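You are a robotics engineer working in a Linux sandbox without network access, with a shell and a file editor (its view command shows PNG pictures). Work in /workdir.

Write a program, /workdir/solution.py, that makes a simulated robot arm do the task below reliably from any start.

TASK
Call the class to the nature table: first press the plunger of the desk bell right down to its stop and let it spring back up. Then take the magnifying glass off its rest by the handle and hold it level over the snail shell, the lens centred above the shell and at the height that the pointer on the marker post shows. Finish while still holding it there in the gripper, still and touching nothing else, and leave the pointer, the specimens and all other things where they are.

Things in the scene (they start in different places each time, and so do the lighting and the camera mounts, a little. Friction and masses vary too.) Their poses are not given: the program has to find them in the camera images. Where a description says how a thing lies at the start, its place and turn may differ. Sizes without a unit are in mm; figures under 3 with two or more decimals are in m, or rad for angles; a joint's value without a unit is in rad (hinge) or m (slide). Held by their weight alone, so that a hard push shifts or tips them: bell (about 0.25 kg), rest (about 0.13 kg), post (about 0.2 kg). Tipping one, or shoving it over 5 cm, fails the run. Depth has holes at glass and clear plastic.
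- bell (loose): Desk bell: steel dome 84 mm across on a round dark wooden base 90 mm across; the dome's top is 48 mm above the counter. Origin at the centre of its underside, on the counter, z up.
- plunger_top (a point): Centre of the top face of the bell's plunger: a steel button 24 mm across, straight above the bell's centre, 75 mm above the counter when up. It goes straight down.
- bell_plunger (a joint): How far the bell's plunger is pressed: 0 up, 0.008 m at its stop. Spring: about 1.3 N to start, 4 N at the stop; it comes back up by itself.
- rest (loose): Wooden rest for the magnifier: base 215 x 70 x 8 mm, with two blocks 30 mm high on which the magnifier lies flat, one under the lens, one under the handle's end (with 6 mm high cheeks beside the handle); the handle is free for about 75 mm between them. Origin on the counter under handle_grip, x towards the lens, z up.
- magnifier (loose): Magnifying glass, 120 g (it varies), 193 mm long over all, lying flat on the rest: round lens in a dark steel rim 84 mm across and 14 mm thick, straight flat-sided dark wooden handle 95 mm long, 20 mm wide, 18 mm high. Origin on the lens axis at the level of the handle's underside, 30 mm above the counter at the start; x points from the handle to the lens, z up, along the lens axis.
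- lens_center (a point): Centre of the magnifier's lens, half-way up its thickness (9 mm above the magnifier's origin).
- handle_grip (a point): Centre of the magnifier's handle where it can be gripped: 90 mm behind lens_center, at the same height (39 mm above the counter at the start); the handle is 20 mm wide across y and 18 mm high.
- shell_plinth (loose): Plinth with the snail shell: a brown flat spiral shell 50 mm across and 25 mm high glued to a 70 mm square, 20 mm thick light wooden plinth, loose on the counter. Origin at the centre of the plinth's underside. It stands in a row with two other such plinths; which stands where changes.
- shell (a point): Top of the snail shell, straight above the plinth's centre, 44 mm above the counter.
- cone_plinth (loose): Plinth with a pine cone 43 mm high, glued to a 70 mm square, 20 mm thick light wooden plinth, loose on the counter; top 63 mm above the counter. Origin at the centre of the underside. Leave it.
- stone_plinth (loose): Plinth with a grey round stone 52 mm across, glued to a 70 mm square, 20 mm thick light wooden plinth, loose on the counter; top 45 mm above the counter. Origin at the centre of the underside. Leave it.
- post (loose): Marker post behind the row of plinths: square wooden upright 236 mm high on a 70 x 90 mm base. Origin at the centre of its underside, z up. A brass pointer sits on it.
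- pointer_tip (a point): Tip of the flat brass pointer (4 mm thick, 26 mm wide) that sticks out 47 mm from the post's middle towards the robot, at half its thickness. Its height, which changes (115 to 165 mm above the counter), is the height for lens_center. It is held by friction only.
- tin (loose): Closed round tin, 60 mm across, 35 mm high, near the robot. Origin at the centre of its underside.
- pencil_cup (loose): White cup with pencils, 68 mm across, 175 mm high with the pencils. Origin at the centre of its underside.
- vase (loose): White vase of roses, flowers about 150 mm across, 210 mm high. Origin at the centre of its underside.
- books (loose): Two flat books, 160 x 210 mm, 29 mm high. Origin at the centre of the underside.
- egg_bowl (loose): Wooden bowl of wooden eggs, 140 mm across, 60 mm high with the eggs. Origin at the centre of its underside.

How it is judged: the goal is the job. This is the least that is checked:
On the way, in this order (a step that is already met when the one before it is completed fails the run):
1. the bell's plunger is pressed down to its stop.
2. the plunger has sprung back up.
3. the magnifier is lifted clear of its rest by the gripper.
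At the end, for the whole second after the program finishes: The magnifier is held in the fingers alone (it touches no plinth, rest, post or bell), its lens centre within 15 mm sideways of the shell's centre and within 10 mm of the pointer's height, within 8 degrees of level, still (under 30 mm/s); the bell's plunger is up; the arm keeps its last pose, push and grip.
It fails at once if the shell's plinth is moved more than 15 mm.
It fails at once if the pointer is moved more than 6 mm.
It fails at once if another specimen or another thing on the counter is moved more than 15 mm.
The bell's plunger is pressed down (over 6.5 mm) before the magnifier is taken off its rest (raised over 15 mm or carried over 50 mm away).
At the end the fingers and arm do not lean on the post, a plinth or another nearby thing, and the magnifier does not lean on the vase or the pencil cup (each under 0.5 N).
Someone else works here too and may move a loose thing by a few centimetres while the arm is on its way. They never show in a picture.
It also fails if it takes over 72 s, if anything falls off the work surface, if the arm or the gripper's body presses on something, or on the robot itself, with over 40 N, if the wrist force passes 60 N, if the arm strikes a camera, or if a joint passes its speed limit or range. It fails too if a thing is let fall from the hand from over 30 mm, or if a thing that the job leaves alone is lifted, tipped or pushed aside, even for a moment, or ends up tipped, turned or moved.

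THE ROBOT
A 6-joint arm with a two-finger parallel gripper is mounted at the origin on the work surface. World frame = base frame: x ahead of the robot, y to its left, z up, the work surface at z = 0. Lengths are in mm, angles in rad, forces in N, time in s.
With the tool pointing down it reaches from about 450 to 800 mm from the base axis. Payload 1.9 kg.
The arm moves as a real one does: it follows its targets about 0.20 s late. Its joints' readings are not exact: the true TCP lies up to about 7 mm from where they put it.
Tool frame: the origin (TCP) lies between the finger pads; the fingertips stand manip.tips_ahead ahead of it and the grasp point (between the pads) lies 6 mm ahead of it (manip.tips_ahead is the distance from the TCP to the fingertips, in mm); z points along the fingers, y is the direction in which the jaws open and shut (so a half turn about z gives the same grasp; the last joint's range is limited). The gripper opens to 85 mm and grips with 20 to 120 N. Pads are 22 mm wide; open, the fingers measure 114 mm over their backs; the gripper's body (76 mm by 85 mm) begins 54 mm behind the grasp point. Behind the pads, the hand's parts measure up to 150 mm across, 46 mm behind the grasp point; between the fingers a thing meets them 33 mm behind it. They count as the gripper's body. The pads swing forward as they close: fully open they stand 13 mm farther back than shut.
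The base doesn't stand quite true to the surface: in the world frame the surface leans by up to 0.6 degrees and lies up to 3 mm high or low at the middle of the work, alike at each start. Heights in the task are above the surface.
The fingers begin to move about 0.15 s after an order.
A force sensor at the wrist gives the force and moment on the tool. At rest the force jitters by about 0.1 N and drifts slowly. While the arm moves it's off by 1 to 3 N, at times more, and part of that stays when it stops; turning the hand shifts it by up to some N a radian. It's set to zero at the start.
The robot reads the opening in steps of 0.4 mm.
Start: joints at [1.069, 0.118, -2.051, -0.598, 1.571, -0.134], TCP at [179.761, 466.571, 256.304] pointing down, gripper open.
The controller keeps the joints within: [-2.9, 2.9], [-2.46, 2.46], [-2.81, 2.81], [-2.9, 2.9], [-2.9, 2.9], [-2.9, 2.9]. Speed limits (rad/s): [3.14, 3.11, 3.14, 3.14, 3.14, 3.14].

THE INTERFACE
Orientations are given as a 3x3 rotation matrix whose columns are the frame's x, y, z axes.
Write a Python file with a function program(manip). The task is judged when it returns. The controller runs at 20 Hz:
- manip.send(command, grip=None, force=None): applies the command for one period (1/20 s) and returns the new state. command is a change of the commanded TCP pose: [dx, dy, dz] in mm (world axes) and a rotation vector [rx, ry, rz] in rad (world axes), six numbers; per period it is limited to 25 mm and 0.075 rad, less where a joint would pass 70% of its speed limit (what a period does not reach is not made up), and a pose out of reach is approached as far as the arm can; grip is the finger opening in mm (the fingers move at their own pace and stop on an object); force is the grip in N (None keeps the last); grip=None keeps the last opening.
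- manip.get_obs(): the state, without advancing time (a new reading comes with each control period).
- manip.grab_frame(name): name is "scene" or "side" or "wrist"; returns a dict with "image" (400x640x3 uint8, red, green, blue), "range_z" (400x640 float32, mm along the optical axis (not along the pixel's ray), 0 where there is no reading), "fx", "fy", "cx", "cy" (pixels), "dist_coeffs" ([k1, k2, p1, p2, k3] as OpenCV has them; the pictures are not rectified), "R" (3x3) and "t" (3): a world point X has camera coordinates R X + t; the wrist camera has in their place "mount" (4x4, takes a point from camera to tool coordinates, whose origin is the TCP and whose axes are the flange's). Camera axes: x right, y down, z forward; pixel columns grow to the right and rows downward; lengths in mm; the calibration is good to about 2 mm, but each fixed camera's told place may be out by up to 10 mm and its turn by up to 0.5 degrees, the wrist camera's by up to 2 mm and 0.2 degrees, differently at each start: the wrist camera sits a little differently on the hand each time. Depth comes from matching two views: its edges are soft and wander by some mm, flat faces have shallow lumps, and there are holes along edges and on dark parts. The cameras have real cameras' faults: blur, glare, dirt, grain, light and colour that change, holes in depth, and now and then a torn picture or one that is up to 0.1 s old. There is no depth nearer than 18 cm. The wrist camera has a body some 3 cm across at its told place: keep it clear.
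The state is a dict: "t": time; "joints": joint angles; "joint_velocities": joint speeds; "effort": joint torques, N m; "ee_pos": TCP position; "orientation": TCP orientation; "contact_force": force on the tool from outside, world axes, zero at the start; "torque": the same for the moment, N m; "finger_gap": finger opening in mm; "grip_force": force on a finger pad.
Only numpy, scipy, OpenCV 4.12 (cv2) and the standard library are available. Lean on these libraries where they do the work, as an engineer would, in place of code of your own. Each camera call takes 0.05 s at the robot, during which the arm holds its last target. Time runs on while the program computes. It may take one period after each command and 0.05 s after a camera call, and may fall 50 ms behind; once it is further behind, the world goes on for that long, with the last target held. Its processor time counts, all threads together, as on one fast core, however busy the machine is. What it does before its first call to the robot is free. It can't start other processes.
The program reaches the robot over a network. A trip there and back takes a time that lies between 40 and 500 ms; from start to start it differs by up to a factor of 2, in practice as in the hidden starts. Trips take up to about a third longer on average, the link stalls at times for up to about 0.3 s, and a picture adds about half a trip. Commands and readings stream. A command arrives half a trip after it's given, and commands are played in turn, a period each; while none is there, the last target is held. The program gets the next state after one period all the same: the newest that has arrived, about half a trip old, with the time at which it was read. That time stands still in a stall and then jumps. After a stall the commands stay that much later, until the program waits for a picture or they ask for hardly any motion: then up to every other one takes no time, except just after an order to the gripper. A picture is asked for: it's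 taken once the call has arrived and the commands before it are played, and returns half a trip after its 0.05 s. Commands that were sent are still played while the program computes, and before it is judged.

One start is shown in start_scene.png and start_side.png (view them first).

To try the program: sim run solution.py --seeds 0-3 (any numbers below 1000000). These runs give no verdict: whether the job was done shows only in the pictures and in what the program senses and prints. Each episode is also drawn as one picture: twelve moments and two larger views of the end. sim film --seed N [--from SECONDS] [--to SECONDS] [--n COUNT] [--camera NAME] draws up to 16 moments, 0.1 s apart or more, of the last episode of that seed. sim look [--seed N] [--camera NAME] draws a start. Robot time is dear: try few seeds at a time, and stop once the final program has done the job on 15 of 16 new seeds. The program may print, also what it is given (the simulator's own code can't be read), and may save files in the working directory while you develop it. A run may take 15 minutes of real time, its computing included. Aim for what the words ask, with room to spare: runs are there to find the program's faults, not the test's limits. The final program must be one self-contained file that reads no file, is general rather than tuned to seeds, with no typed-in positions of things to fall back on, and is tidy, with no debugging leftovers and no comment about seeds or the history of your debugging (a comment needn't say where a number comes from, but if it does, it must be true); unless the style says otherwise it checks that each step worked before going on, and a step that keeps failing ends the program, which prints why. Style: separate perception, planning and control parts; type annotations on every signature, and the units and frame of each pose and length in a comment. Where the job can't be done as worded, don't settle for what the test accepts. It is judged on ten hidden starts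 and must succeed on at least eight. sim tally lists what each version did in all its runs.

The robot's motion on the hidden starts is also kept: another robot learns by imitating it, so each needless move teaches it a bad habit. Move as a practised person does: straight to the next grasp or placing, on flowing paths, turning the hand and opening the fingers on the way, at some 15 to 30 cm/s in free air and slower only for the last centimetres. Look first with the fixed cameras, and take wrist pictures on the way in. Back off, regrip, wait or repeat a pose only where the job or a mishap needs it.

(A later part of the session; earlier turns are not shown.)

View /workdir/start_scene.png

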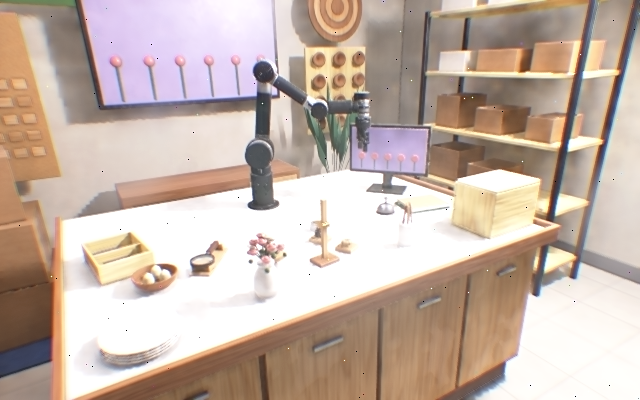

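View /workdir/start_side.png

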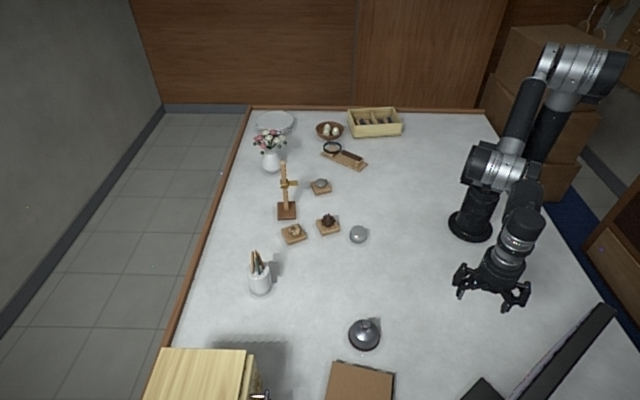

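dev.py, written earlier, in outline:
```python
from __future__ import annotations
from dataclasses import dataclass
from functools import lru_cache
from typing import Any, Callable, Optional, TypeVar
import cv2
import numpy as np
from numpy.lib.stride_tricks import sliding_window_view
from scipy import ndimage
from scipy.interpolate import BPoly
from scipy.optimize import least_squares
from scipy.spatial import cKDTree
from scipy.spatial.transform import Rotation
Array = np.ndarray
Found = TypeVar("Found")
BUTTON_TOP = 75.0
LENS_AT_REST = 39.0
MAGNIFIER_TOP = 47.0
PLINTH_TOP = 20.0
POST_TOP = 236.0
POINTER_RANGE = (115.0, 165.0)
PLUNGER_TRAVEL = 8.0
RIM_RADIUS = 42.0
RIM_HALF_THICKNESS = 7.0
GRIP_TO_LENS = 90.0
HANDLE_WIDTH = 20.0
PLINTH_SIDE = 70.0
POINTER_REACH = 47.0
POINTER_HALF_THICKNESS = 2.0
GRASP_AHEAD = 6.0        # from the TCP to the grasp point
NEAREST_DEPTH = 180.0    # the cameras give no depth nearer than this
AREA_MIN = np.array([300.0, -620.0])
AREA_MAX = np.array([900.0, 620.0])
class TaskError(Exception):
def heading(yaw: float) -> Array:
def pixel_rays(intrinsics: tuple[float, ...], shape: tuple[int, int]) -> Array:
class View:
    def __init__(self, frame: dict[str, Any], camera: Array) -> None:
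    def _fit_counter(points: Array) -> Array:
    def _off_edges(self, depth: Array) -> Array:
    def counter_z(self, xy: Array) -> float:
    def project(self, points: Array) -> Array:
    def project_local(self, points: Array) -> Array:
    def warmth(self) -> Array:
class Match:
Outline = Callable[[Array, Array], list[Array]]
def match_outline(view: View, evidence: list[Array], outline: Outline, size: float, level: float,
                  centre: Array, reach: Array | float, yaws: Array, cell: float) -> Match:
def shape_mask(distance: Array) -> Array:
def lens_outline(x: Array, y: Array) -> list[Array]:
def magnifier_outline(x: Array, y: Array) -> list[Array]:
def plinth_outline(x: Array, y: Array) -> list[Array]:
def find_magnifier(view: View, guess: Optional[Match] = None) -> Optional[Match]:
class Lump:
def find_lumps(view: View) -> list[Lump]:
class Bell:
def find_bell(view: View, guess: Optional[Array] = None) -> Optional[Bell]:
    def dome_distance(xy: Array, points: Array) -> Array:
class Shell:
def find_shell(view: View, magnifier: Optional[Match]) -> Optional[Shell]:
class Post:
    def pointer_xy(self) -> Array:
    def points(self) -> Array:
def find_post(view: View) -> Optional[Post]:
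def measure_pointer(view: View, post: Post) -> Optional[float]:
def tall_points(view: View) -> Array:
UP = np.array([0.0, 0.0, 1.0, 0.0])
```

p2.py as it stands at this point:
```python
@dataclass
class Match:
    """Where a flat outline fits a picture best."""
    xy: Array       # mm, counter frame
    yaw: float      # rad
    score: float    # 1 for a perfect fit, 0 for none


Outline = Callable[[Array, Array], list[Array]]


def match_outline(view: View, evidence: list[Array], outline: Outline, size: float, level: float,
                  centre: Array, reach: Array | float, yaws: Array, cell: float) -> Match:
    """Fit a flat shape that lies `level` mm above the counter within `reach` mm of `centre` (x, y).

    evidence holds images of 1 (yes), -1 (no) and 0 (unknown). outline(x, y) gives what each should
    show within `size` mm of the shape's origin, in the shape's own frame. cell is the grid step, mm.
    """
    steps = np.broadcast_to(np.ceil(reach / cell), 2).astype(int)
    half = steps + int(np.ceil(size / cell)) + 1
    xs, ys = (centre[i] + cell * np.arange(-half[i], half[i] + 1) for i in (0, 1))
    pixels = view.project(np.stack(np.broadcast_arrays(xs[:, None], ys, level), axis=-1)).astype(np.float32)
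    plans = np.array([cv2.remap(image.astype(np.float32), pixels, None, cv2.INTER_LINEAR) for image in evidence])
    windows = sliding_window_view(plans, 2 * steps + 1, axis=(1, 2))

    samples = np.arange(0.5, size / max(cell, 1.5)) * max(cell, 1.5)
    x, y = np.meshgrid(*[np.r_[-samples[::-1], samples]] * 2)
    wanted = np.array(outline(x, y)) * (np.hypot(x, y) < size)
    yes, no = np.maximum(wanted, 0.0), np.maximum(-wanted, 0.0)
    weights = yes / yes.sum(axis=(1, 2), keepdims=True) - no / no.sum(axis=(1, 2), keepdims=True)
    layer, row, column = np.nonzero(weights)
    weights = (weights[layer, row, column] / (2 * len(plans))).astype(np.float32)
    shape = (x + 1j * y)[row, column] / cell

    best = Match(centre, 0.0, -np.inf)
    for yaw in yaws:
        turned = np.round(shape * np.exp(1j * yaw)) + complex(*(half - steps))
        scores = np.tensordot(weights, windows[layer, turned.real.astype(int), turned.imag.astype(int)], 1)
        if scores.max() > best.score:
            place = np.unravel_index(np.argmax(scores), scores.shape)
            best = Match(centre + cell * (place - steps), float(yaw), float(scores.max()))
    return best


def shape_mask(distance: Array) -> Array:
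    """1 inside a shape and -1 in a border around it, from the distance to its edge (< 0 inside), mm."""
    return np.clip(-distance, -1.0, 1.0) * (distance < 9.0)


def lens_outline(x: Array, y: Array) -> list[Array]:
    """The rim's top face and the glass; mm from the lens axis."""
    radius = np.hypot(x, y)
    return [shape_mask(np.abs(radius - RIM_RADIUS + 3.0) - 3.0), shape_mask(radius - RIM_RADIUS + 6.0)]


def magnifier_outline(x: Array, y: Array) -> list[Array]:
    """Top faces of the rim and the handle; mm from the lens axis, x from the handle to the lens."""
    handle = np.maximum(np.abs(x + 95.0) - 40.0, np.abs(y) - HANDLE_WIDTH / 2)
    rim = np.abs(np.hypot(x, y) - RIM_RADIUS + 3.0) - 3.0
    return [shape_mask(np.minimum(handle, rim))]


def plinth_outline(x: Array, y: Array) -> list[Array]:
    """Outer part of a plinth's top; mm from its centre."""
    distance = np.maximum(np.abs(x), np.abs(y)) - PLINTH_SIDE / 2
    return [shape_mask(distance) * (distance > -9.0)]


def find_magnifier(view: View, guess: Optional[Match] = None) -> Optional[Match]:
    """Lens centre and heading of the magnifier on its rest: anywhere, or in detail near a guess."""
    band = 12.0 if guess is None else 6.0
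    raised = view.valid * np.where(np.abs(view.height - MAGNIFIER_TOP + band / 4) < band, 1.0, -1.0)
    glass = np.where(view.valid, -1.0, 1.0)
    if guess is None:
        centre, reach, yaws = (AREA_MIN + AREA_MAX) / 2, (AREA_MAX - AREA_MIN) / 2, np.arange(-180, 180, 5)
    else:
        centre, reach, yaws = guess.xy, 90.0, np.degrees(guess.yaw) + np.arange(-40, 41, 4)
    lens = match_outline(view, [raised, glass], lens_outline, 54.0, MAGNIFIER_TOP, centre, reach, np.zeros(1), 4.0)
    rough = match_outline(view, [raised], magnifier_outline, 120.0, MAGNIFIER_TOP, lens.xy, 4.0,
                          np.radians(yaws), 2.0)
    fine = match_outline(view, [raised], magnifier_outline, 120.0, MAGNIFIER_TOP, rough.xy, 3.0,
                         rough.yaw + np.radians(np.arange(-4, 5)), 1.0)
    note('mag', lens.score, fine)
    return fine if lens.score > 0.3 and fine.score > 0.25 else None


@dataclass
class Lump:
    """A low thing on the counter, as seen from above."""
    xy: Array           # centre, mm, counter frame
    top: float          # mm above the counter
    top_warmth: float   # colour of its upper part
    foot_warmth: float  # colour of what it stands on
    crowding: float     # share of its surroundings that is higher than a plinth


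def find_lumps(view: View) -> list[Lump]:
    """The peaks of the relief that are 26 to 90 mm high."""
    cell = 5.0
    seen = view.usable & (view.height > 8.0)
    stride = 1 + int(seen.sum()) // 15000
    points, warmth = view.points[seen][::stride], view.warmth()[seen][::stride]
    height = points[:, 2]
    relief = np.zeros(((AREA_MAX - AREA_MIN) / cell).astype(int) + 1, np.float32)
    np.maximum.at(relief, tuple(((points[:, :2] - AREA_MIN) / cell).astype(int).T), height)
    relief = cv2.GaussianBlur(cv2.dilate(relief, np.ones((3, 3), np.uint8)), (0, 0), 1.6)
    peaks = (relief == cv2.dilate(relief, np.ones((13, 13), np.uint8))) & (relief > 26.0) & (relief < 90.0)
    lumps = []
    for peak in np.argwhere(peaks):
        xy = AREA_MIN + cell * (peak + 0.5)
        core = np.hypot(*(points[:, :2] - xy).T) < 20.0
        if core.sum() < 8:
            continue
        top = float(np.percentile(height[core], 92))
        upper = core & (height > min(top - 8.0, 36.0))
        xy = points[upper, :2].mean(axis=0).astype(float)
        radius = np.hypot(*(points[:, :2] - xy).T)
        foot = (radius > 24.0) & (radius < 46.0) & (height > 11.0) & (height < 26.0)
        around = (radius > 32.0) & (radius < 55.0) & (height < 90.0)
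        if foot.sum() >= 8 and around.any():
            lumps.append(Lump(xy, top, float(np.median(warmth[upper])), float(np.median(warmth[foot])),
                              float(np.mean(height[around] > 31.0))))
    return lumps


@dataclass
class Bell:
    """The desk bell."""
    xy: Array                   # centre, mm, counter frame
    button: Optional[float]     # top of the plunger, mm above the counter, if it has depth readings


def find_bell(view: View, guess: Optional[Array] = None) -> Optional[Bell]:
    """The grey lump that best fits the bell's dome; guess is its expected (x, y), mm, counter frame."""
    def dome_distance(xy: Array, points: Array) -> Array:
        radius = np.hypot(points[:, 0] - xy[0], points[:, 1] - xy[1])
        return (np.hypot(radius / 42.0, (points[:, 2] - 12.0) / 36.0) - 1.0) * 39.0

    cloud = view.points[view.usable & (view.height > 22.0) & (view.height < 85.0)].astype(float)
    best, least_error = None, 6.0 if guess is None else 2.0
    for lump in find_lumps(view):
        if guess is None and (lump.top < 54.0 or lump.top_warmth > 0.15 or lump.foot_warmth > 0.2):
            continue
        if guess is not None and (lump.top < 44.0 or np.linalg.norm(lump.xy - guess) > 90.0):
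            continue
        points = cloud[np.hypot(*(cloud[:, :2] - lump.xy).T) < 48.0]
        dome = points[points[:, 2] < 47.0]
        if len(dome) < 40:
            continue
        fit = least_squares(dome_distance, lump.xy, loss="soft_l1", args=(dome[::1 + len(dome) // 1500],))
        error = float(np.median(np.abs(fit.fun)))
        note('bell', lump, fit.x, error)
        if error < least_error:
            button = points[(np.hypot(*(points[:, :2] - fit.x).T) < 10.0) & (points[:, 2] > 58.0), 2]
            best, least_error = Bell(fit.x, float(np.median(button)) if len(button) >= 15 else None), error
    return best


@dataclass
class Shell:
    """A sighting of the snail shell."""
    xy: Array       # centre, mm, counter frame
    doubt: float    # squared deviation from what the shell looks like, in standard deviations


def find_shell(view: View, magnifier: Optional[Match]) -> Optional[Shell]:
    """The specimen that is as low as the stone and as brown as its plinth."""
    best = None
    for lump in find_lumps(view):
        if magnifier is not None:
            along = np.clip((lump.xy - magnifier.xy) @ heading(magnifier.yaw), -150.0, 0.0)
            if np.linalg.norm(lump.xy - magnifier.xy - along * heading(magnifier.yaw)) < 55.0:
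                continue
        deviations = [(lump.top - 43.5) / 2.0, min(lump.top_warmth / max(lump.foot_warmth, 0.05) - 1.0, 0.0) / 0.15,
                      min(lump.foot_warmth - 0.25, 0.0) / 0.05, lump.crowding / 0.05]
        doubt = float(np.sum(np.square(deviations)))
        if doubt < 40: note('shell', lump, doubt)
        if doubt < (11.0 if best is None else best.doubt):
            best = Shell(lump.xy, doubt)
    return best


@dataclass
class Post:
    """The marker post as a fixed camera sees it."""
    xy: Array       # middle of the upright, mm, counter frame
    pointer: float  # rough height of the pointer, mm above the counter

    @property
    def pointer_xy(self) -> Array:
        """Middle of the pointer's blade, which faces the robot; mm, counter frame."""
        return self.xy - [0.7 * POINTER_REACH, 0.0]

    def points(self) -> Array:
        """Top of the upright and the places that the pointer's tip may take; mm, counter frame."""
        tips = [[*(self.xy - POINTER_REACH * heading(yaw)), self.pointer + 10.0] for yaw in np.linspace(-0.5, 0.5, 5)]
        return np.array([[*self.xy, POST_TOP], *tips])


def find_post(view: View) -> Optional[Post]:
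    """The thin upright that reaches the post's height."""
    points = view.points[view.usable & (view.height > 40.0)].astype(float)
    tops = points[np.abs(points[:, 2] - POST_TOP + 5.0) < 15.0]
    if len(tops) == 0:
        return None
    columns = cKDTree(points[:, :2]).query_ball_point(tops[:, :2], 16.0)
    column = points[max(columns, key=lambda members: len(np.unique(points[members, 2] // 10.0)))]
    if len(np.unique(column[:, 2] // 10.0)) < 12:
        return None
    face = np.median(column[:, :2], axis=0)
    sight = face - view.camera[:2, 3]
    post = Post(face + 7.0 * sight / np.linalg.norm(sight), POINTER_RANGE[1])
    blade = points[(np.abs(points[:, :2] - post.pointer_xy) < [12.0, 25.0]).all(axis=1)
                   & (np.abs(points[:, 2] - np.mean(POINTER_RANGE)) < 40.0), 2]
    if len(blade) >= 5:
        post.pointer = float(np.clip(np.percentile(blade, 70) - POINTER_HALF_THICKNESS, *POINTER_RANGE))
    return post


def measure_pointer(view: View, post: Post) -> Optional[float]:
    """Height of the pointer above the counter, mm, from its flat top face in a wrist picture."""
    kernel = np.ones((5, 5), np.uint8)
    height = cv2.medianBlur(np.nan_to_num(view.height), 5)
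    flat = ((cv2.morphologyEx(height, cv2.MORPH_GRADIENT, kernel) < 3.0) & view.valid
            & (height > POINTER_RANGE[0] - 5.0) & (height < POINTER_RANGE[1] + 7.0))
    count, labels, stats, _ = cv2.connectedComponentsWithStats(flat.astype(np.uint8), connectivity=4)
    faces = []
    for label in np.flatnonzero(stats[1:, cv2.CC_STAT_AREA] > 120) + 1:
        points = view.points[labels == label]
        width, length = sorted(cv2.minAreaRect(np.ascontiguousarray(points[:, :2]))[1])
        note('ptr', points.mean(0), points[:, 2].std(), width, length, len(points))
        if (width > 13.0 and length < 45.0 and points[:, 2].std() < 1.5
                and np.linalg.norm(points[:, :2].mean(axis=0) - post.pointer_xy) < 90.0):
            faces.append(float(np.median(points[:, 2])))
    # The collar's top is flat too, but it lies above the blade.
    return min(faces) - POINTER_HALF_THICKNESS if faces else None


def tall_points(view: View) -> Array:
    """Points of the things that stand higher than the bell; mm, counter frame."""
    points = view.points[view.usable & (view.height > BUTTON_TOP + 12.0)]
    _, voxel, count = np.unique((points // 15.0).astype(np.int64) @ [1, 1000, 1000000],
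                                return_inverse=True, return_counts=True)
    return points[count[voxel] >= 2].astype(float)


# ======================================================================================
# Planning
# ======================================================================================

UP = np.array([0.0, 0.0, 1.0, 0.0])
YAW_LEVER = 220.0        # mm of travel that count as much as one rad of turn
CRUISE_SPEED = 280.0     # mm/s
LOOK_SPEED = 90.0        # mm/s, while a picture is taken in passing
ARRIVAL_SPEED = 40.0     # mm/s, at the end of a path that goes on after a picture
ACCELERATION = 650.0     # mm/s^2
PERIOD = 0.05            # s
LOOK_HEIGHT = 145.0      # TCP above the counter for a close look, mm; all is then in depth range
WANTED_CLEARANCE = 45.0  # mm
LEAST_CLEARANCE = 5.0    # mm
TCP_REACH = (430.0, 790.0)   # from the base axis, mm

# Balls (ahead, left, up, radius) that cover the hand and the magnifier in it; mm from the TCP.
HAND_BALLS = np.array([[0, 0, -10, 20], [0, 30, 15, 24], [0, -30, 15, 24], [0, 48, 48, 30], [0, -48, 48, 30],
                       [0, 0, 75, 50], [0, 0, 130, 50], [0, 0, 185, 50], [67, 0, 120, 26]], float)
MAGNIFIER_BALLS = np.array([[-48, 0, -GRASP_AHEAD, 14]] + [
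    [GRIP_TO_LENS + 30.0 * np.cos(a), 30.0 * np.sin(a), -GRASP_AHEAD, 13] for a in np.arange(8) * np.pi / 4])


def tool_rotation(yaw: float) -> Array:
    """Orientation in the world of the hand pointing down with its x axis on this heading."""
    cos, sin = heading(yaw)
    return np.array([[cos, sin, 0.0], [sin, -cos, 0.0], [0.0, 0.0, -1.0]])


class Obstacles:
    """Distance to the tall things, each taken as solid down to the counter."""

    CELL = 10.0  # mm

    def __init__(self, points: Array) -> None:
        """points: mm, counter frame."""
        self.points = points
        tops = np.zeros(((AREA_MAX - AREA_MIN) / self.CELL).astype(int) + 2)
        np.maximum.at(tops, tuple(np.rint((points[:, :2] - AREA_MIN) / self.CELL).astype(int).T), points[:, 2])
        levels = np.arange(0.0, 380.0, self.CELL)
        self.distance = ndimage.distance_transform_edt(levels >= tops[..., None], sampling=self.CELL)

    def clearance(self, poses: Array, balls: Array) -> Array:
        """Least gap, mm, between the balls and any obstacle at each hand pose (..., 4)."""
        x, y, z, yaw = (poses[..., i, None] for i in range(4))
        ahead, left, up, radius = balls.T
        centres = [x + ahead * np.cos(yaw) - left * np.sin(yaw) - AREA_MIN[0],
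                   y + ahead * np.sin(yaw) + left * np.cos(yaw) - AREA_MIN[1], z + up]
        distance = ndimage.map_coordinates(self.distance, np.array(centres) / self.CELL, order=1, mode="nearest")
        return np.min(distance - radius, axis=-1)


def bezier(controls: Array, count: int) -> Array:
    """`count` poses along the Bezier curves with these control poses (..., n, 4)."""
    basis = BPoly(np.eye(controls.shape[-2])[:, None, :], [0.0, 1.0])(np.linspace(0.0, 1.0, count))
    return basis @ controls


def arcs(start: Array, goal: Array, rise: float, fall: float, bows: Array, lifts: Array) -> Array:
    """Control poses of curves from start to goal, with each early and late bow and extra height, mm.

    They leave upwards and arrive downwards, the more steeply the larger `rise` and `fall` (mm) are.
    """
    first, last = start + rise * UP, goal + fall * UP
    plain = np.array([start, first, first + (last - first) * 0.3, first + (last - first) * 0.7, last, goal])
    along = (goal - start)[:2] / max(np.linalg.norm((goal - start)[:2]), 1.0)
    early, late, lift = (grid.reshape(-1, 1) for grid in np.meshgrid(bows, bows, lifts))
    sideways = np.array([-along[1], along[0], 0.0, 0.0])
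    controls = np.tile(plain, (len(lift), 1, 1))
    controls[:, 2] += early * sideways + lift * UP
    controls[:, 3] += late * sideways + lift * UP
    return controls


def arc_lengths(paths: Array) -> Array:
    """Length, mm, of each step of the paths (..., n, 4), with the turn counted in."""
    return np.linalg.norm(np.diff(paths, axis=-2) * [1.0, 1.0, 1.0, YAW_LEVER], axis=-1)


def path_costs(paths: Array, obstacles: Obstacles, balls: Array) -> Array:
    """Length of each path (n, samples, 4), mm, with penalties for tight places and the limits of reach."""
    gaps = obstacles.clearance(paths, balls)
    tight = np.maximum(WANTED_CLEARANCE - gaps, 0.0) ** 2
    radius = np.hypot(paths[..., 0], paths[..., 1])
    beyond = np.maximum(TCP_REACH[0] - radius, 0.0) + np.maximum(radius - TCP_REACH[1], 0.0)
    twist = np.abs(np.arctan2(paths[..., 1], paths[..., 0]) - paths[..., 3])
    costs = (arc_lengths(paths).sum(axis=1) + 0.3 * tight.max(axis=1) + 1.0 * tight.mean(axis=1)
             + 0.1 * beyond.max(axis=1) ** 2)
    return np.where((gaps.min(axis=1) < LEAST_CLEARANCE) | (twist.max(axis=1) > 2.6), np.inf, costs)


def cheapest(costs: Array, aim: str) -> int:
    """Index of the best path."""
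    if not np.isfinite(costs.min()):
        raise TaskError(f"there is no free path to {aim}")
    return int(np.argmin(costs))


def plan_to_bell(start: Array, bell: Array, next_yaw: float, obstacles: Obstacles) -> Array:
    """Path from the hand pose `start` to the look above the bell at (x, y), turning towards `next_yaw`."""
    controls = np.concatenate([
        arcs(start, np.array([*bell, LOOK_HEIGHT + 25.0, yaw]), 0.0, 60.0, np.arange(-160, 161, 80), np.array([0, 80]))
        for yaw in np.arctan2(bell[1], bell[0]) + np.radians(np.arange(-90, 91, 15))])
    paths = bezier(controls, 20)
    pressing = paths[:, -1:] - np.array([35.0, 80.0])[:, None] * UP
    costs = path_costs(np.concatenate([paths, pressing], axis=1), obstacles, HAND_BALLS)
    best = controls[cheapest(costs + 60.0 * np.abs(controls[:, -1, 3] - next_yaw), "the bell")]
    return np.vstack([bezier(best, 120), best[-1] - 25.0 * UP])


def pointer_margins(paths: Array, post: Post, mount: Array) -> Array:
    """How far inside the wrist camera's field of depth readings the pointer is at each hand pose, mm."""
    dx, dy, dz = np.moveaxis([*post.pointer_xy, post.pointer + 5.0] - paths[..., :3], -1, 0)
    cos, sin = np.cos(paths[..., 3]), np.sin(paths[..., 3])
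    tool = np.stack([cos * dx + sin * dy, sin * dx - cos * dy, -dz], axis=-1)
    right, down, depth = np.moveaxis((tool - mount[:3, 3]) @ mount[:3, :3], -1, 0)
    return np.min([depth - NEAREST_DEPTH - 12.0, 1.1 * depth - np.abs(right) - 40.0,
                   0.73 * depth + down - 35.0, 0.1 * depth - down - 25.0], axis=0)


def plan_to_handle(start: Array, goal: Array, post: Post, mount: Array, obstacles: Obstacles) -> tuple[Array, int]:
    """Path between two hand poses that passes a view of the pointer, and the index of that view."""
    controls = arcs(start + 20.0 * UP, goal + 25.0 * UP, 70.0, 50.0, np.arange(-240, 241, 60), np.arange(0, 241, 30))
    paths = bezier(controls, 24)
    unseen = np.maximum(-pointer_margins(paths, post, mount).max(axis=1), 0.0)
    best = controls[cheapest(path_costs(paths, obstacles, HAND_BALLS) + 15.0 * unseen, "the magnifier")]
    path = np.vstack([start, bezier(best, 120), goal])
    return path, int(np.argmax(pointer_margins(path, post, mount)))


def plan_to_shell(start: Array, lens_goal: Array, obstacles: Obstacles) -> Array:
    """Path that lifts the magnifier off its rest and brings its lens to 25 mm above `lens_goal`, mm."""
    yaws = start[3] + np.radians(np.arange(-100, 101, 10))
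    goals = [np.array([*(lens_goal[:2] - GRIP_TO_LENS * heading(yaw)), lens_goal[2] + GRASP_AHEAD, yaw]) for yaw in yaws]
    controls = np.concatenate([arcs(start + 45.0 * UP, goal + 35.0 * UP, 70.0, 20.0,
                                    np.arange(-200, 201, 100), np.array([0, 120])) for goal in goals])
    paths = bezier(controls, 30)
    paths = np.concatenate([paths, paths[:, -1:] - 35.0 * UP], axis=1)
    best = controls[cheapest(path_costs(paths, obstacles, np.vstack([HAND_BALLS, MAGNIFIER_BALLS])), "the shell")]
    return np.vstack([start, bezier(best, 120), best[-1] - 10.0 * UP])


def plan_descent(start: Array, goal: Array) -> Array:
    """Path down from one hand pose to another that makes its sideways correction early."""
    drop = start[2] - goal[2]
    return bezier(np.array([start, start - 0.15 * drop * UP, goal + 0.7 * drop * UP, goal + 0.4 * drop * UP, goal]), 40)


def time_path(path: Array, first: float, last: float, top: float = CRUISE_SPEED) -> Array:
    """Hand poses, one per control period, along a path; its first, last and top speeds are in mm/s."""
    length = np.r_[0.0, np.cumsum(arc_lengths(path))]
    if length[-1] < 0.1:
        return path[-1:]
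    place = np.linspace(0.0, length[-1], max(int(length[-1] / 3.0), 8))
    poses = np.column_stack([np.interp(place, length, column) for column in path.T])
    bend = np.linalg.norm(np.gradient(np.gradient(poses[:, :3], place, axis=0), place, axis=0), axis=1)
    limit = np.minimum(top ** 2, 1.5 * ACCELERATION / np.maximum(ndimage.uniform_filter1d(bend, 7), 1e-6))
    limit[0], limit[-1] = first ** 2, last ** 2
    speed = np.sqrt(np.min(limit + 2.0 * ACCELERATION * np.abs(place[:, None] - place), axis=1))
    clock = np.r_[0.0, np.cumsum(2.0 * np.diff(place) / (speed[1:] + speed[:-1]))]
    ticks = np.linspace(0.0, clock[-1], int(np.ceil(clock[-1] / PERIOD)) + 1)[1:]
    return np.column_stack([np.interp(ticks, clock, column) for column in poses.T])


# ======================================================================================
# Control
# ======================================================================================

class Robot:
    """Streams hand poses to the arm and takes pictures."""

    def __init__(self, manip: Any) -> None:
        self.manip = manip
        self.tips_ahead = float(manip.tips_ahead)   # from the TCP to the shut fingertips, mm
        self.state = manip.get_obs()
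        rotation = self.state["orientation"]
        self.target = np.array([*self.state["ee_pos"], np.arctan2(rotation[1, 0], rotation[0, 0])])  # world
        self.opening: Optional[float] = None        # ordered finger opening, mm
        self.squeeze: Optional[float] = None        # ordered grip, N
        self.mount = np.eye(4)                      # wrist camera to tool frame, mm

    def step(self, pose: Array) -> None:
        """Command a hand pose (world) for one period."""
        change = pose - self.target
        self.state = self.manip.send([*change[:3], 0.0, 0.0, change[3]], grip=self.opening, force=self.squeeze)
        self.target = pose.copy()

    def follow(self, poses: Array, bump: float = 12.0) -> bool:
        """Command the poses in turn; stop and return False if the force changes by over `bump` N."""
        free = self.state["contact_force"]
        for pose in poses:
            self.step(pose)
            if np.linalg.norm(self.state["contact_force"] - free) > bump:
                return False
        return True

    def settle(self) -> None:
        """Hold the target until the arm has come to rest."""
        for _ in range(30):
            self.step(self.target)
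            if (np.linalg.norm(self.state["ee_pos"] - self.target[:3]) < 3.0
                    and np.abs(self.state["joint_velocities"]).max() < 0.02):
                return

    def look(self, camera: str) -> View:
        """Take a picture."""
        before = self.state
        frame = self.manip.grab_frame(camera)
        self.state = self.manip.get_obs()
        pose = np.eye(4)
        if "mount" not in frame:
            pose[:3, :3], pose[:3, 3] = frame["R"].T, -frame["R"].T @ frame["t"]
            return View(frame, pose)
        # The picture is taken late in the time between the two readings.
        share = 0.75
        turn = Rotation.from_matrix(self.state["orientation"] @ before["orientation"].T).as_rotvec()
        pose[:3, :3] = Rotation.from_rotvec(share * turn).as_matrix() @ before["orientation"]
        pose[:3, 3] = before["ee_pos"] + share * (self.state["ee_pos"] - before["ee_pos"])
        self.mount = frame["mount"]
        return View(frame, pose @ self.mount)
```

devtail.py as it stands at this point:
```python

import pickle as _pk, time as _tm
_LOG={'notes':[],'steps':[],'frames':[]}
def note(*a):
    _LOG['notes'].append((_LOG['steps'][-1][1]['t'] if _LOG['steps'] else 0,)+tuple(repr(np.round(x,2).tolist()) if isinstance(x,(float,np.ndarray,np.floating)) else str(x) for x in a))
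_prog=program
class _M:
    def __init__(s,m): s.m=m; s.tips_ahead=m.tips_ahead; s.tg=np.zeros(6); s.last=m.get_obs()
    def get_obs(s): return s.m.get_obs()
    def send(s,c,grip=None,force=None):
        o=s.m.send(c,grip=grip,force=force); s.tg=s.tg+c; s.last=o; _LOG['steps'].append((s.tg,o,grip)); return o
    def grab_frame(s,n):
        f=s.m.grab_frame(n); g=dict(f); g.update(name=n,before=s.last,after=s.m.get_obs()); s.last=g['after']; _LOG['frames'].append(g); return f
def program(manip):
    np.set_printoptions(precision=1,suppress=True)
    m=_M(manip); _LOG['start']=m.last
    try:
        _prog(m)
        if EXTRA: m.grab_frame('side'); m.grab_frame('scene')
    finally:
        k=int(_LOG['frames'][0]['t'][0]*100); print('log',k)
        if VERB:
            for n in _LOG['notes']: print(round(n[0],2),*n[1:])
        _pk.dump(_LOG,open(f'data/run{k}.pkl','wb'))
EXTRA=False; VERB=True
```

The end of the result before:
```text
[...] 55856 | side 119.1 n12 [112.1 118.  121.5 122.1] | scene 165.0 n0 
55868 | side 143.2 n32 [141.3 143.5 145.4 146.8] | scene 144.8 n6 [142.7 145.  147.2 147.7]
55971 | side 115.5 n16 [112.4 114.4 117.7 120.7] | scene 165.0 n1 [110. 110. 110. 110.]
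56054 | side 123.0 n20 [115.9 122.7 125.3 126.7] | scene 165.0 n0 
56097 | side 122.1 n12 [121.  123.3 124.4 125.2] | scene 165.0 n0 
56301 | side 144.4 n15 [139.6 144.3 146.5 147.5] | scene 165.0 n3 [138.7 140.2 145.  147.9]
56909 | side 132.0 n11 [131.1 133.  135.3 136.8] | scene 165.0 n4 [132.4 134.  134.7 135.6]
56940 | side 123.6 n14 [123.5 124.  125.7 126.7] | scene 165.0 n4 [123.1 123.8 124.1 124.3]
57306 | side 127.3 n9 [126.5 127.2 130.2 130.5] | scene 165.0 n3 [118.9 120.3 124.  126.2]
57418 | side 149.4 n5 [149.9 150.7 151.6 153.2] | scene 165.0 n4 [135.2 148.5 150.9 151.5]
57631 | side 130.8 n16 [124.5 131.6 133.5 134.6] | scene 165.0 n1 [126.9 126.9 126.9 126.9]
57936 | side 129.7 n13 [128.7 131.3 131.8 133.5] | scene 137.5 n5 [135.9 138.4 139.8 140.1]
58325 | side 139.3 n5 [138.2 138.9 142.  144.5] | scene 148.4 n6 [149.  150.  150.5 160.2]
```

```bash
cd /workdir; python3 - <<'E'
s=open('p2.py').read()
def rep(a,b,n=1):
    global s
    assert s.count(a)>=1,a
    s=s.replace(a,b)
rep("    crowding: float     # share","    shade: float        # brightness of its upper part over that of what it stands on\n    crowding: float     # share")
rep("    height = points[:, 2]\n    relief","    height, red = points[:, 2], view.image[..., 0][seen][::stride] + 1.0\n    relief")
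rep("                              float(np.mean(height[around] > 31.0))))","                              float(np.median(red[upper]) / np.median(red[foot])),\n                              float(np.mean(height[around] > 31.0))))")
rep("lump.crowding / 0.05]","min(lump.shade - 0.8, 0.0) / 0.1,\n                      lump.crowding / 0.05]")
rep('"""The specimen that is as low as the stone and as brown as its plinth."""','"""The specimen that is as low as the stone and as light brown as its plinth, away from the rest."""')
rep("    pointer: float  # rough height of the pointer, mm above the counter\n","    pointer: float  # rough height of the pointer, mm above the counter; the highest possible if unseen\n")
# bell: only the centre is needed
i=s.index('@dataclass\nclass Bell');j=s.index('def find_bell')
s=s[:i]+s[j:]
rep('-> Optional[Bell]:\n    """The grey lump that best fits the bell\'s dome; guess is its expected (x, y), mm, counter frame."""','-> Optional[Array]:\n    """Centre (x, y) of the lump that best fits the bell\'s dome, anywhere or near a guess; mm, counter frame."""')
rep('''            button = points[(np.hypot(*(points[:, :2] - fit.x).T) < 10.0) & (points[:, 2] > 58.0), 2]
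            best, least_error = Bell(fit.x, float(np.median(button)) if len(button) >= 15 else None), error
''','''            best, least_error = fit.x, error
''')
rep('''        points = cloud[np.hypot(*(cloud[:, :2] - lump.xy).T) < 48.0]
        dome = points[points[:, 2] < 47.0]
''','''        dome = cloud[np.hypot(*(cloud[:, :2] - lump.xy).T) < 48.0]
''')
rep("(view.height < 85.0)].astype","(view.height < 47.0)].astype")
rep("(lump.top < 44.0 or np.linalg.norm(lump.xy - guess) > 90.0)","(lump.top < 40.0 or lump.foot_warmth > 0.3 or np.linalg.norm(lump.xy - guess) > 90.0)")
rep('def tall_points(','''def find_held_lens(view: View, mount: Array) -> Optional[Array]:
    """Centre of the lens in the hand, mm, tool frame, from the dark rim's outer edge in a wrist picture.

    mount is the 4x4 pose that takes camera to tool coordinates, mm.
    """
    grey = cv2.GaussianBlur(cv2.cvtColor(view.image, cv2.COLOR_RGB2GRAY).astype(np.float32), (0, 0), 1.0)
    light = cv2.log(grey + 5.0)
    angles = np.radians(np.r_[66:166:4, -66:-166:-4])    # the part that is in view, without the handle
    circle = np.column_stack([np.cos(angles), np.sin(angles), np.zeros(len(angles))])
    lattice = np.mgrid[-5:6, -2:3, -5:6].reshape(3, -1).T
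    centre = np.array([GRIP_TO_LENS, 0.0, GRASP_AHEAD])

    def brightness(centres: Array, radius: float) -> Array:
        edge = centres[:, None] + radius * circle - [0.0, 0.0, RIM_HALF_THICKNESS]
        pixels = view.project_local((edge - mount[:3, 3]) @ mount[:3, :3]).astype(np.float32)
        return cv2.remap(light, pixels, None, cv2.INTER_LINEAR, borderMode=cv2.BORDER_REPLICATE)

    for step, width in ((2.5, 2.0), (1.0, 1.0), (0.3, 0.6)):
        centres = centre + step * lattice
        contrast = brightness(centres, RIM_RADIUS + width) - brightness(centres, RIM_RADIUS - width)
        best = int(np.argmax(np.tanh(contrast / 0.5).mean(axis=1)))
        centre = centres[best]
    note('lens', centre, np.mean(contrast[best] > 0.08), np.median(contrast[best]))
    return centre if np.mean(contrast[best] > 0.08) > 0.55 else None


def find_shell_under_lens(view: View, guess: Array) -> Optional[Array]:
    """Centre (x, y) of the shell's plinth near a guess, mm, counter frame; by colour, as glass gives no depth."""
    warmth = cv2.blur(view.warmth(), (3, 3))
    wood = np.clip((warmth - 0.16) / 0.12, -1.0, 1.0)
    rough = match_outline(view, [wood], plinth_outline, 60.0, PLINTH_TOP, guess, 56.0,
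                          np.radians(np.arange(0, 90, 10)), 4.0)
    fine = match_outline(view, [wood], plinth_outline, 60.0, PLINTH_TOP, rough.xy, 5.0,
                         rough.yaw + np.radians(np.arange(-8, 9, 2)), 1.0)

    def colour(radii: tuple[float, ...], level: float) -> tuple[float, float]:
        ring = [[*(fine.xy + radius * heading(angle)), level] for radius in radii for angle in np.arange(0.0, 6.2, 0.2)]
        column, row = np.clip(np.rint(view.project(np.array(ring))).astype(int), 0, np.array(warmth.shape[::-1]) - 1).T
        return float(np.median(warmth[row, column])), float(np.median(view.image[row, column, 0]))

    top_warmth, top_red = colour((6.0, 10.0, 14.0), 40.0)
    foot_warmth, foot_red = colour((32.0,), PLINTH_TOP)
    note('plinth', rough.score, fine, top_warmth, foot_warmth, top_red, foot_red)
    return fine.xy if fine.score > 0.4 and top_warmth > 0.45 * foot_warmth and top_red > 0.65 * foot_red else None


def tall_points(''')
rep("LOOK_HEIGHT = 145.0 ","LOOK_HEIGHT = 160.0 ")
rep('''    return path, int(np.argmax(pointer_margins(path, post, mount)))
''','''    travelled = np.r_[0.0, np.cumsum(arc_lengths(path))]
    viewpoint = travelled[np.argmax(pointer_margins(path, post, mount))]
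    return path, int(min(np.searchsorted(travelled, viewpoint + ARM_LAG * LOOK_SPEED), len(path) - 2))
''')
rep('and the index of that view."""','and the index at which to look."""')
rep("PERIOD = 0.05            # s\n","PERIOD = 0.05            # s\nARM_LAG = 0.25           # s by which the arm trails its target\n")
rep('def plan_descent(','''def plan_to_hold(start: Array, lens_goal: Array, lens: Array, obstacles: Obstacles) -> Array:
    """Short path that puts the lens (mm, tool frame) at `lens_goal` (mm, world); turns only to keep clear."""
    paths = np.array([plan_descent(start, np.r_[lens_goal - tool_rotation(yaw) @ lens, yaw])
                      for yaw in start[3] + np.radians(np.arange(-45, 46, 15))])
    return paths[cheapest(path_costs(paths, obstacles, LOADED_BALLS), "the place above the shell")]


def plan_descent(''')
rep("np.vstack([HAND_BALLS, MAGNIFIER_BALLS])","LOADED_BALLS")
rep("MAGNIFIER_BALLS = np.array([[-48, 0, -GRASP_AHEAD, 14]] + [","LOADED_BALLS = np.array([*HAND_BALLS, [-48, 0, -GRASP_AHEAD, 14]] + [")
rep("cover the hand and the magnifier in it;","cover the hand, without and with the magnifier;")
rep('''    limit[0], limit[-1] = first ** 2, last ** 2
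''','''    limit[place >= place[-1] - tail] = last ** 2
    limit[0] = first ** 2
''')
rep('''top: float = CRUISE_SPEED) -> Array:
    """Hand poses, one per control period, along a path; its first, last and top speeds are in mm/s."""''','''top: float = CRUISE_SPEED, tail: float = 0.0) -> Array:
    """Hand poses, one per control period, along a path.

    The first, last and top speeds are in mm/s; the last one holds for the final `tail` mm.
    """''')
i=s.index('    def follow(');j=s.index('    def look(')
s=s[:i]+'''    def follow(self, poses: Array) -> None:
        """Command the hand poses (world) in turn."""
        for pose in poses:
            self.step(pose)

    def lower(self, poses: Array) -> bool:
        """Follow hand poses (world) down and let the arm arrive; False as soon as the hand meets something."""
        free = self.state["contact_force"][2]
        for index in range(len(poses) + 30):
            self.step(poses[min(index, len(poses) - 1)])
            if self.state["contact_force"][2] - free > 8.0:
                return False
            if index >= len(poses) and np.linalg.norm(self.state["ee_pos"] - self.target[:3]) < 6.0:
                break
        return True

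    def rise(self, z: float) -> None:
        """Go straight up to a TCP height (mm, world), without first finishing a move down."""
        self.step(self.target + max(self.state["ee_pos"][2] - self.target[2], 0.0) * UP)
        self.follow(time_path(np.array([self.target, self.target + (z - self.target[2]) * UP]), 0.0, 0.0))
        self.settle()

    def settle(self) -> None:
        """Hold the target until the arm has come to rest."""
        for _ in range(30):
            self.step(self.target)
            if (np.linalg.norm(self.state["ee_pos"] - self.target[:3]) < 2.5
                    and np.abs(self.state["joint_velocities"]).max() < 0.03):
                return

    def press(self, top: float) -> Optional[float]:
        """Push a plunger that the shut fingers should meet at TCP height `top` (mm, world) down to its stop.

        Returns the TCP height at the stop, or None if the plunger was missed. The pads share the push, and
        their reading, unlike the wrist's, does not drift while the arm moves.
        """
        floor = top - PLUNGER_TRAVEL - OVERTRAVEL
        touched, waited = False, 0
        while self.target[2] > top - 20.0 and waited < 80:
            stale = self.state["t"]
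            self.step(self.target + np.clip(floor - self.target[2], -PRESS_SPEED * PERIOD, 1.0) * UP)
            z, load = self.state["ee_pos"][2], self.state["grip_force"]
            if load > PAD_AT_STOP:
                return float(z) if abs(z - top + PLUNGER_TRAVEL) < 7.0 else None
            if load > PAD_TOUCH and not touched:
                floor, touched, waited = z - PLUNGER_TRAVEL - OVERTRAVEL, True, 0
            elif self.target[2] < floor + 0.1 and self.state["t"] > stale:
                waited += 1
                floor -= 0.4 * (waited > 6)
        return None

    def holds_handle(self) -> bool:
        """Whether the fingers are squeezing something as wide as the handle."""
        return abs(self.state["finger_gap"] - HANDLE_WIDTH) < 4.0 and self.state["grip_force"] > GRIP_FORCE / 2

    def wait_for_grip(self) -> bool:
        """Wait until the closing fingers hold the handle; False if they never do."""
        for _ in range(30):
            if self.holds_handle():
                return True
            self.step(self.target)
        return False

'''+s[j:]
rep('''class Robot:''','''PRESS_SPEED = 25.0       # mm/s
OVERTRAVEL = 1.5         # mm by which the target passes the plunger's stop, to load it
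PAD_TOUCH = 0.3          # N on a pad; the plunger's spring puts 0.65 to 2 N on each
PAD_AT_STOP = 3.0        # N on a pad, more than the spring can give
GRIP_FORCE = 80.0        # N
OPENING = 50.0           # mm between the fingers on the way to the handle


class Robot:''')
rep("        self.target = pose.copy()\n","        self.target = pose.copy()\n        self.readings.append(self.state)\n")
rep("        rotation = self.state[\"orientation\"]\n","        self.readings = [self.state]\n        rotation = self.state[\"orientation\"]\n")
rep("        # The picture is taken late in the time between the two readings.\n        share = 0.75\n","        share = 0.55    # the picture is taken about midway between the two readings\n")
open('p2.py','w').write(s)
E
cat > p3.py <<'E'

# ======================================================================================
# The task
# ======================================================================================

ATTEMPTS = 3


class NatureTable:
    """The steps of the job, and what is known about the things on the counter."""

    def __init__(self, robot: Robot) -> None:
        """Find the things with the fixed cameras."""
        self.robot = robot
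        bell = magnifier = post = None
        self.shell: Optional[Shell] = None
        tall = []
        for camera in ("side", "side", "scene"):
            view = robot.look(camera)
            bell = find_bell(view) if bell is None else bell
            magnifier = magnifier or find_magnifier(view)
            post = post or find_post(view)
            self.shell = self.shell or find_shell(view, magnifier)
            tall.append(tall_points(view))
            missing = [name for name, thing in (("bell", bell), ("magnifier", magnifier), ("post", post)) if thing is None]
            if not missing and self.shell is not None:
                break
        if missing:
            raise TaskError(f"the fixed cameras do not show the {' or the '.join(missing)}")
        note('survey', bell, magnifier, post, self.shell)
        self.bell: Array = bell             # centre (x, y), mm, counter frame
        self.magnifier: Match = magnifier
        self.post: Post = post
        self.tall = np.vstack([*tall, post.points()])   # mm, counter frame
        self.obstacles = Obstacles(self.tall)

    def look_closely(self, name: str, find: Callable[[View], Optional[Found]]) -> tuple[Found, View]:
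        """Find a thing with the wrist camera; if it does not show, try again, then from higher up."""
        for attempt in range(ATTEMPTS + 1):
            view = self.robot.look("wrist")
            found = find(view)
            if found is not None:
                return found, view
            if attempt < ATTEMPTS:
                self.robot.rise(self.robot.target[2] + 25.0 * attempt)
        raise TaskError(f"the wrist camera does not show the {name}")

    def update_shell(self, view: View, tolerance: float) -> None:
        """Take over this picture's sighting of the shell if it differs by more than `tolerance` mm."""
        seen = find_shell(view, self.magnifier)
        if seen is None:
            return
        shift = np.inf if self.shell is None else np.linalg.norm(seen.xy - self.shell.xy)
        note('shell shift', seen, shift)
        if self.shell is None or tolerance < shift < 80.0 or (shift >= 80.0 and seen.doubt < self.shell.doubt):
            self.shell = seen

    def update_obstacles(self, view: View) -> None:
        """Add the points near the known tall things, in case one has been moved; leave out the arm."""
        points = tall_points(view)
        hand = self.robot.target[:2]
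        along = np.clip(points[:, :2] @ hand / (hand @ hand), 0.0, 1.0)
        off_arm = np.linalg.norm(points[:, :2] - along[:, None] * hand, axis=1) > 110.0
        near = cKDTree(self.obstacles.points).query(points, distance_upper_bound=50.0)[0] < 50.0
        self.tall = np.vstack([self.tall, points[off_arm & near]])

    def ring_bell(self) -> float:
        """Press the plunger to its stop and return the TCP height there, mm, world."""
        robot = self.robot
        robot.opening = 0.0
        path = plan_to_bell(robot.target, self.bell, self.magnifier.yaw, self.obstacles)
        robot.follow(time_path(path, 0.0, ARRIVAL_SPEED, tail=LOOK_TAIL))
        for _ in range(ATTEMPTS):
            self.bell, view = self.look_closely("bell", lambda view: find_bell(view, self.bell))
            top = view.counter_z(self.bell) + BUTTON_TOP + robot.tips_ahead
            path = plan_descent(robot.target, np.array([*self.bell, top + 4.0, robot.target[3]]))
            robot.follow(time_path(path, ARRIVAL_SPEED, PRESS_SPEED, top=150.0))
            stop = robot.press(top)
            note('press', self.bell, top, stop)
            if stop is not None:
                return stop
            robot.rise(LOOK_HEIGHT)
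        raise TaskError("the bell's plunger could not be pressed to its stop")

    def check_plunger_rose(self, readings: list[dict[str, Any]], stop: float) -> None:
        """A plunger that springs back keeps pushing on the fingers as they rise from `stop` (mm, world)."""
        loads = [state["grip_force"] for state in readings if 1.5 < state["ee_pos"][2] - stop < PLUNGER_TRAVEL - 1.0]
        note('release', np.array(loads))
        if loads and max(loads) < PAD_TOUCH:
            raise TaskError("the bell's plunger did not spring back up")

    def grip_pose(self, z: float) -> Array:
        """Hand pose over the middle of the handle with the TCP at height z; mm, world."""
        return np.array([*(self.magnifier.xy - GRIP_TO_LENS * heading(self.magnifier.yaw)), z, self.magnifier.yaw])

    def cross_to_magnifier(self, stop: float) -> float:
        """Leave the bell's stop (mm, world) for the handle; return the pointer's height, read in passing."""
        robot = self.robot
        path, glance = plan_to_handle(robot.target, self.grip_pose(LOOK_HEIGHT), self.post, self.obstacles)
        released = len(robot.readings)
        robot.follow(time_path(path[:glance + 1], 0.0, LOOK_SPEED))
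        robot.opening = OPENING
        pointer, view = self.look_closely("pointer", lambda view: measure_pointer(view, self.post))
        note('pointer', pointer)
        self.check_plunger_rose(robot.readings[released:], stop)
        onward = path[glance:] + np.linspace(1.0, 0.0, len(path) - glance)[:, None] * (robot.target - path[glance])
        robot.follow(time_path(onward, LOOK_SPEED, ARRIVAL_SPEED, tail=LOOK_TAIL))
        self.glance = view
        return pointer

    def grasp_magnifier(self) -> None:
        """Take hold of the handle; the pictures are gone through for the shell while the fingers close."""
        robot = self.robot
        for _ in range(ATTEMPTS):
            self.magnifier, view = self.look_closely("magnifier", lambda view: find_magnifier(view, self.magnifier))
            goal = self.grip_pose(view.counter_z(self.magnifier.xy) + LENS_AT_REST + GRASP_AHEAD)
            if robot.lower(time_path(plan_descent(robot.target, goal), ARRIVAL_SPEED, 0.0, top=180.0)):
                robot.opening, robot.squeeze = 0.0, GRIP_FORCE
                robot.step(goal)
                for picture, tolerance in ((self.glance, 30.0), (view, 0.0), (robot.look("side"), 25.0)):
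                    self.update_shell(picture, tolerance)
                    self.update_obstacles(picture)
                self.obstacles = Obstacles(self.tall)
                if robot.wait_for_grip():
                    return
                robot.opening = OPENING
                robot.follow(np.tile(goal, (10, 1)))
            robot.rise(LOOK_HEIGHT)
        raise TaskError("the magnifier's handle could not be gripped")

    def hold_over_shell(self, pointer: float) -> None:
        """Carry the lens over the shell, `pointer` mm above the counter, and check that it is there."""
        robot = self.robot
        if self.shell is None:
            raise TaskError("no camera shows the shell")
        path = plan_to_shell(robot.target, np.array([*self.shell.xy, pointer]), self.obstacles)
        robot.follow(time_path(path, 0.0, ARRIVAL_SPEED, tail=LOOK_TAIL))
        problem = ""
        for attempt in range(2 * ATTEMPTS):
            view = robot.look("wrist")
            if not robot.holds_handle():
                raise TaskError("the magnifier has slipped from the fingers")
            lens = find_held_lens(view, robot.mount)
            shell = find_shell_under_lens(view, self.shell.xy)
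            if lens is None:
                problem = "the wrist camera does not show the lens in the hand"
                robot.settle()
                continue
            if abs(lens[2] - GRASP_AHEAD) > GRIP_TO_LENS * np.tan(np.radians(7.0)):
                raise TaskError("the magnifier has tilted in the fingers")
            if shell is None:
                problem = "the shell does not show through the lens"
                self.update_shell(robot.look("side"), 15.0)
            else:
                self.shell.xy = shell
                held = view.to_counter @ np.linalg.inv(robot.mount) @ np.r_[lens, 1.0]
                error = held[:3] - [*shell, pointer]
                note('error', error)
                if attempt > 0 and np.linalg.norm(error[:2]) < 5.0 and abs(error[2]) < 3.0:
                    return
                problem = f"the lens stays {np.round(error)} mm from its place"
            lens_goal = np.array([*self.shell.xy, view.counter_z(self.shell.xy) + pointer])
            robot.follow(time_path(plan_to_hold(robot.target, lens_goal, lens, self.obstacles),
                                   ARRIVAL_SPEED, 0.0, top=120.0))
            robot.settle()
        raise TaskError(problem)


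def program(manip: Any) -> None:
    """Ring the bell, then hold the magnifier over the shell at the pointer's height."""
    try:
        table = NatureTable(Robot(manip))
        stop = table.ring_bell()
        pointer = table.cross_to_magnifier(stop)
        table.grasp_magnifier()
        table.hold_over_shell(pointer)
    except TaskError as error:
        print(f"Stopped: {error}.")
E
python3 - <<'E'
s=open('/workdir/p2.py').read()
s=s.replace("ACCELERATION = 650","LOOK_TAIL = 10.0         # mm covered at that speed, so that the arm has slowed when the picture is taken\nACCELERATION = 650")
open('/workdir/p2.py','w').write(s)
s=open('/workdir/p3.py').read()
s=s.replace("self.post, self.obstacles)","self.post, robot.mount, self.obstacles)")
open('/workdir/p3.py','w').write(s)
E
cat h.py p2.py p3.py devtail.py > dev.py
cat > t3.py <<'E'
import dev,sys
from dev import *
import pickle,glob,time
np.set_printoptions(precision=1,suppress=True,linewidth=200)
def mk(f):
    T=np.eye(4)
    if 'R' in f: T[:3,:3]=f['R'].T;T[:3,3]=-f['R'].T@f['t'];return View(f,T)
    a,b=f['before'],f['after'];T[:3,:3]=Rotation.from_rotvec(.55*Rotation.from_matrix(b['orientation']@a['orientation'].T).as_rotvec()).as_matrix()@a['orientation'];T[:3,3]=a['ee_pos']*.45+b['ee_pos']*.55
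    return View(f,T@f['mount'])
if __name__=='__main__':
  for k in(56554,56594):
    L=pickle.load(open(f'data/run{k}.pkl','rb'));W=[f for f in L['frames'] if f['name']=='wrist']
    for f in W[-3:]:
        t=time.process_time();v=mk(f);l=find_held_lens(v,f['mount']);t1=time.process_time();h=v.to_counter@np.linalg.inv(f['mount'])@np.r_[l,1];s=find_shell_under_lens(v,h[:2]);print(h,s,t1-t,time.process_time()-t1)
    for i,fn in((1,lambda v:find_bell(v,v.camera[:2,3]-[50,0])),(2,lambda v:find_shell(v,None)),(3,lambda v:find_magnifier(v,Match(v.camera[:2,3],-.7 if k==56554 else .2,0)))):
        t=time.process_time();print(fn(mk(W[i])),time.process_time()-t)
  for n in dev._LOG['notes']: print(*n)
E
OMP_NUM_THREADS=1 python3 t3.py
```

```text
[538.  148.5  35.9   1. ] None 0.0709398440000002 0.015210681000000115
[427.6  72.7 191.5   1. ] [420.6  61.7] 0.03213045800000014 0.014953359000000166
[415.7  66.8 152.5   1. ] [418.7  60.8] 0.03147845099999991 0.015073768999999793
[ 583.9 -273.7] 0.03647373200000015
Shell(xy=array([420.5,  58. ]), doubt=3.4227506620774295) 0.025358694999999987
Match(xy=array([539.2, 148.6]), yaw=-0.7698131700797731, score=0.6688498258590698) 0.24289796100000016
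[ 489.  -396.4   37.2    1. ] None 0.041533703999999894 0.016211215000000223
[492.7 122.8 183.7   1. ] [492.7 144.8] 0.038375191000000086 0.016015710000000016
[490.7 138.7 144.2   1. ] [490.7 145.7] 0.03393723499999979 0.01614320899999999
[588.5 239. ] 0.040010158999999934
Shell(xy=array([492.1, 146.6]), doubt=1.0204847160103898) 0.025962563999999855
Match(xy=array([ 488.4, -393.8]), yaw=0.20000000000000004, score=0.6272445321083069) 0.08416039899999994
0 lens [91.0, 1.5, 4.6] 1.0 0.5400000214576721
0 plinth 0.35 Match(xy=array([485. , 200.5]), yaw=0.8377580409572781, score=0.4513888359069824) 0.27 0.26 56.0 102.0
0 lens [91.0, 1.5, 4.3] 1.0 0.8799999952316284
0 plinth 0.58 Match(xy=array([420.6,  61.7]), yaw=1.1519173063162573, score=0.7722674608230591) 0.15 0.26 146.0 156.0
0 lens [91.0, 1.5, 4.2] 1.0 1.100000023841858
0 plinth 0.54 Match(xy=array([418.7,  60.8]), yaw=1.1519173063162573, score=0.7492412328720093) 0.13 0.25 137.0 155.0
0 bell Lump(xy=array([ 591.8, -273.1]), top=75.5146713256836, top_warmth=-0.07780885696411133, foot_warmth=-0.02817840874195099, shade=1.2201834862385321, crowding=0.5487364620938628) [583.94, -273.69] 0.45
0 shell Lump(xy=array([420.5,  58. ]), top=42.57548141479492, top_warmth=0.3186824917793274, foot_warmth=0.4357801079750061, shade=0.8807947019867549, crowding=0.0) 3.42
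0 mag 0.51 Match(xy=array([539.2, 148.6]), yaw=-0.7698131700797731, score=0.6688498258590698)
0 lens [90.7, 0.6, 4.3] 0.96 0.5299999713897705
0 plinth 0.3 Match(xy=array([ 440. , -407.4]), yaw=0.17453292519943295, score=0.3548547327518463) 0.23 0.27 40.0 42.0
0 lens [91.0, 0.6, 3.8] 0.96 0.6600000262260437
0 plinth 0.64 Match(xy=array([492.7, 144.8]), yaw=0.13962634015954636, score=0.798475444316864) 0.16 0.27 54.0 65.0
0 lens [91.0, 0.4, 3.9] 1.0 0.7099999785423279
0 plinth 0.63 Match(xy=array([490.7, 145.7]), yaw=0.13962634015954636, score=0.7704295516014099) 0.15 0.26 53.0 66.0
0 bell Lump(xy=array([592.2, 245.1]), top=75.29666137695312, top_warmth=-0.13739995658397675, foot_warmth=-0.0363677442073822, shade=0.9761904761904762, crowding=0.46285714285714286) [588.54, 238.97] 0.48
0 shell Lump(xy=array([492.1, 146.6]), top=42.530147552490234, top_warmth=0.3624739348888397, foot_warmth=0.4180438220500946, shade=0.8088235294117647, crowding=0.0) 1.02
0 mag 0.48 Match(xy=array([ 488.4, -393.8]), yaw=0.20000000000000004, score=0.6272445321083069)
```

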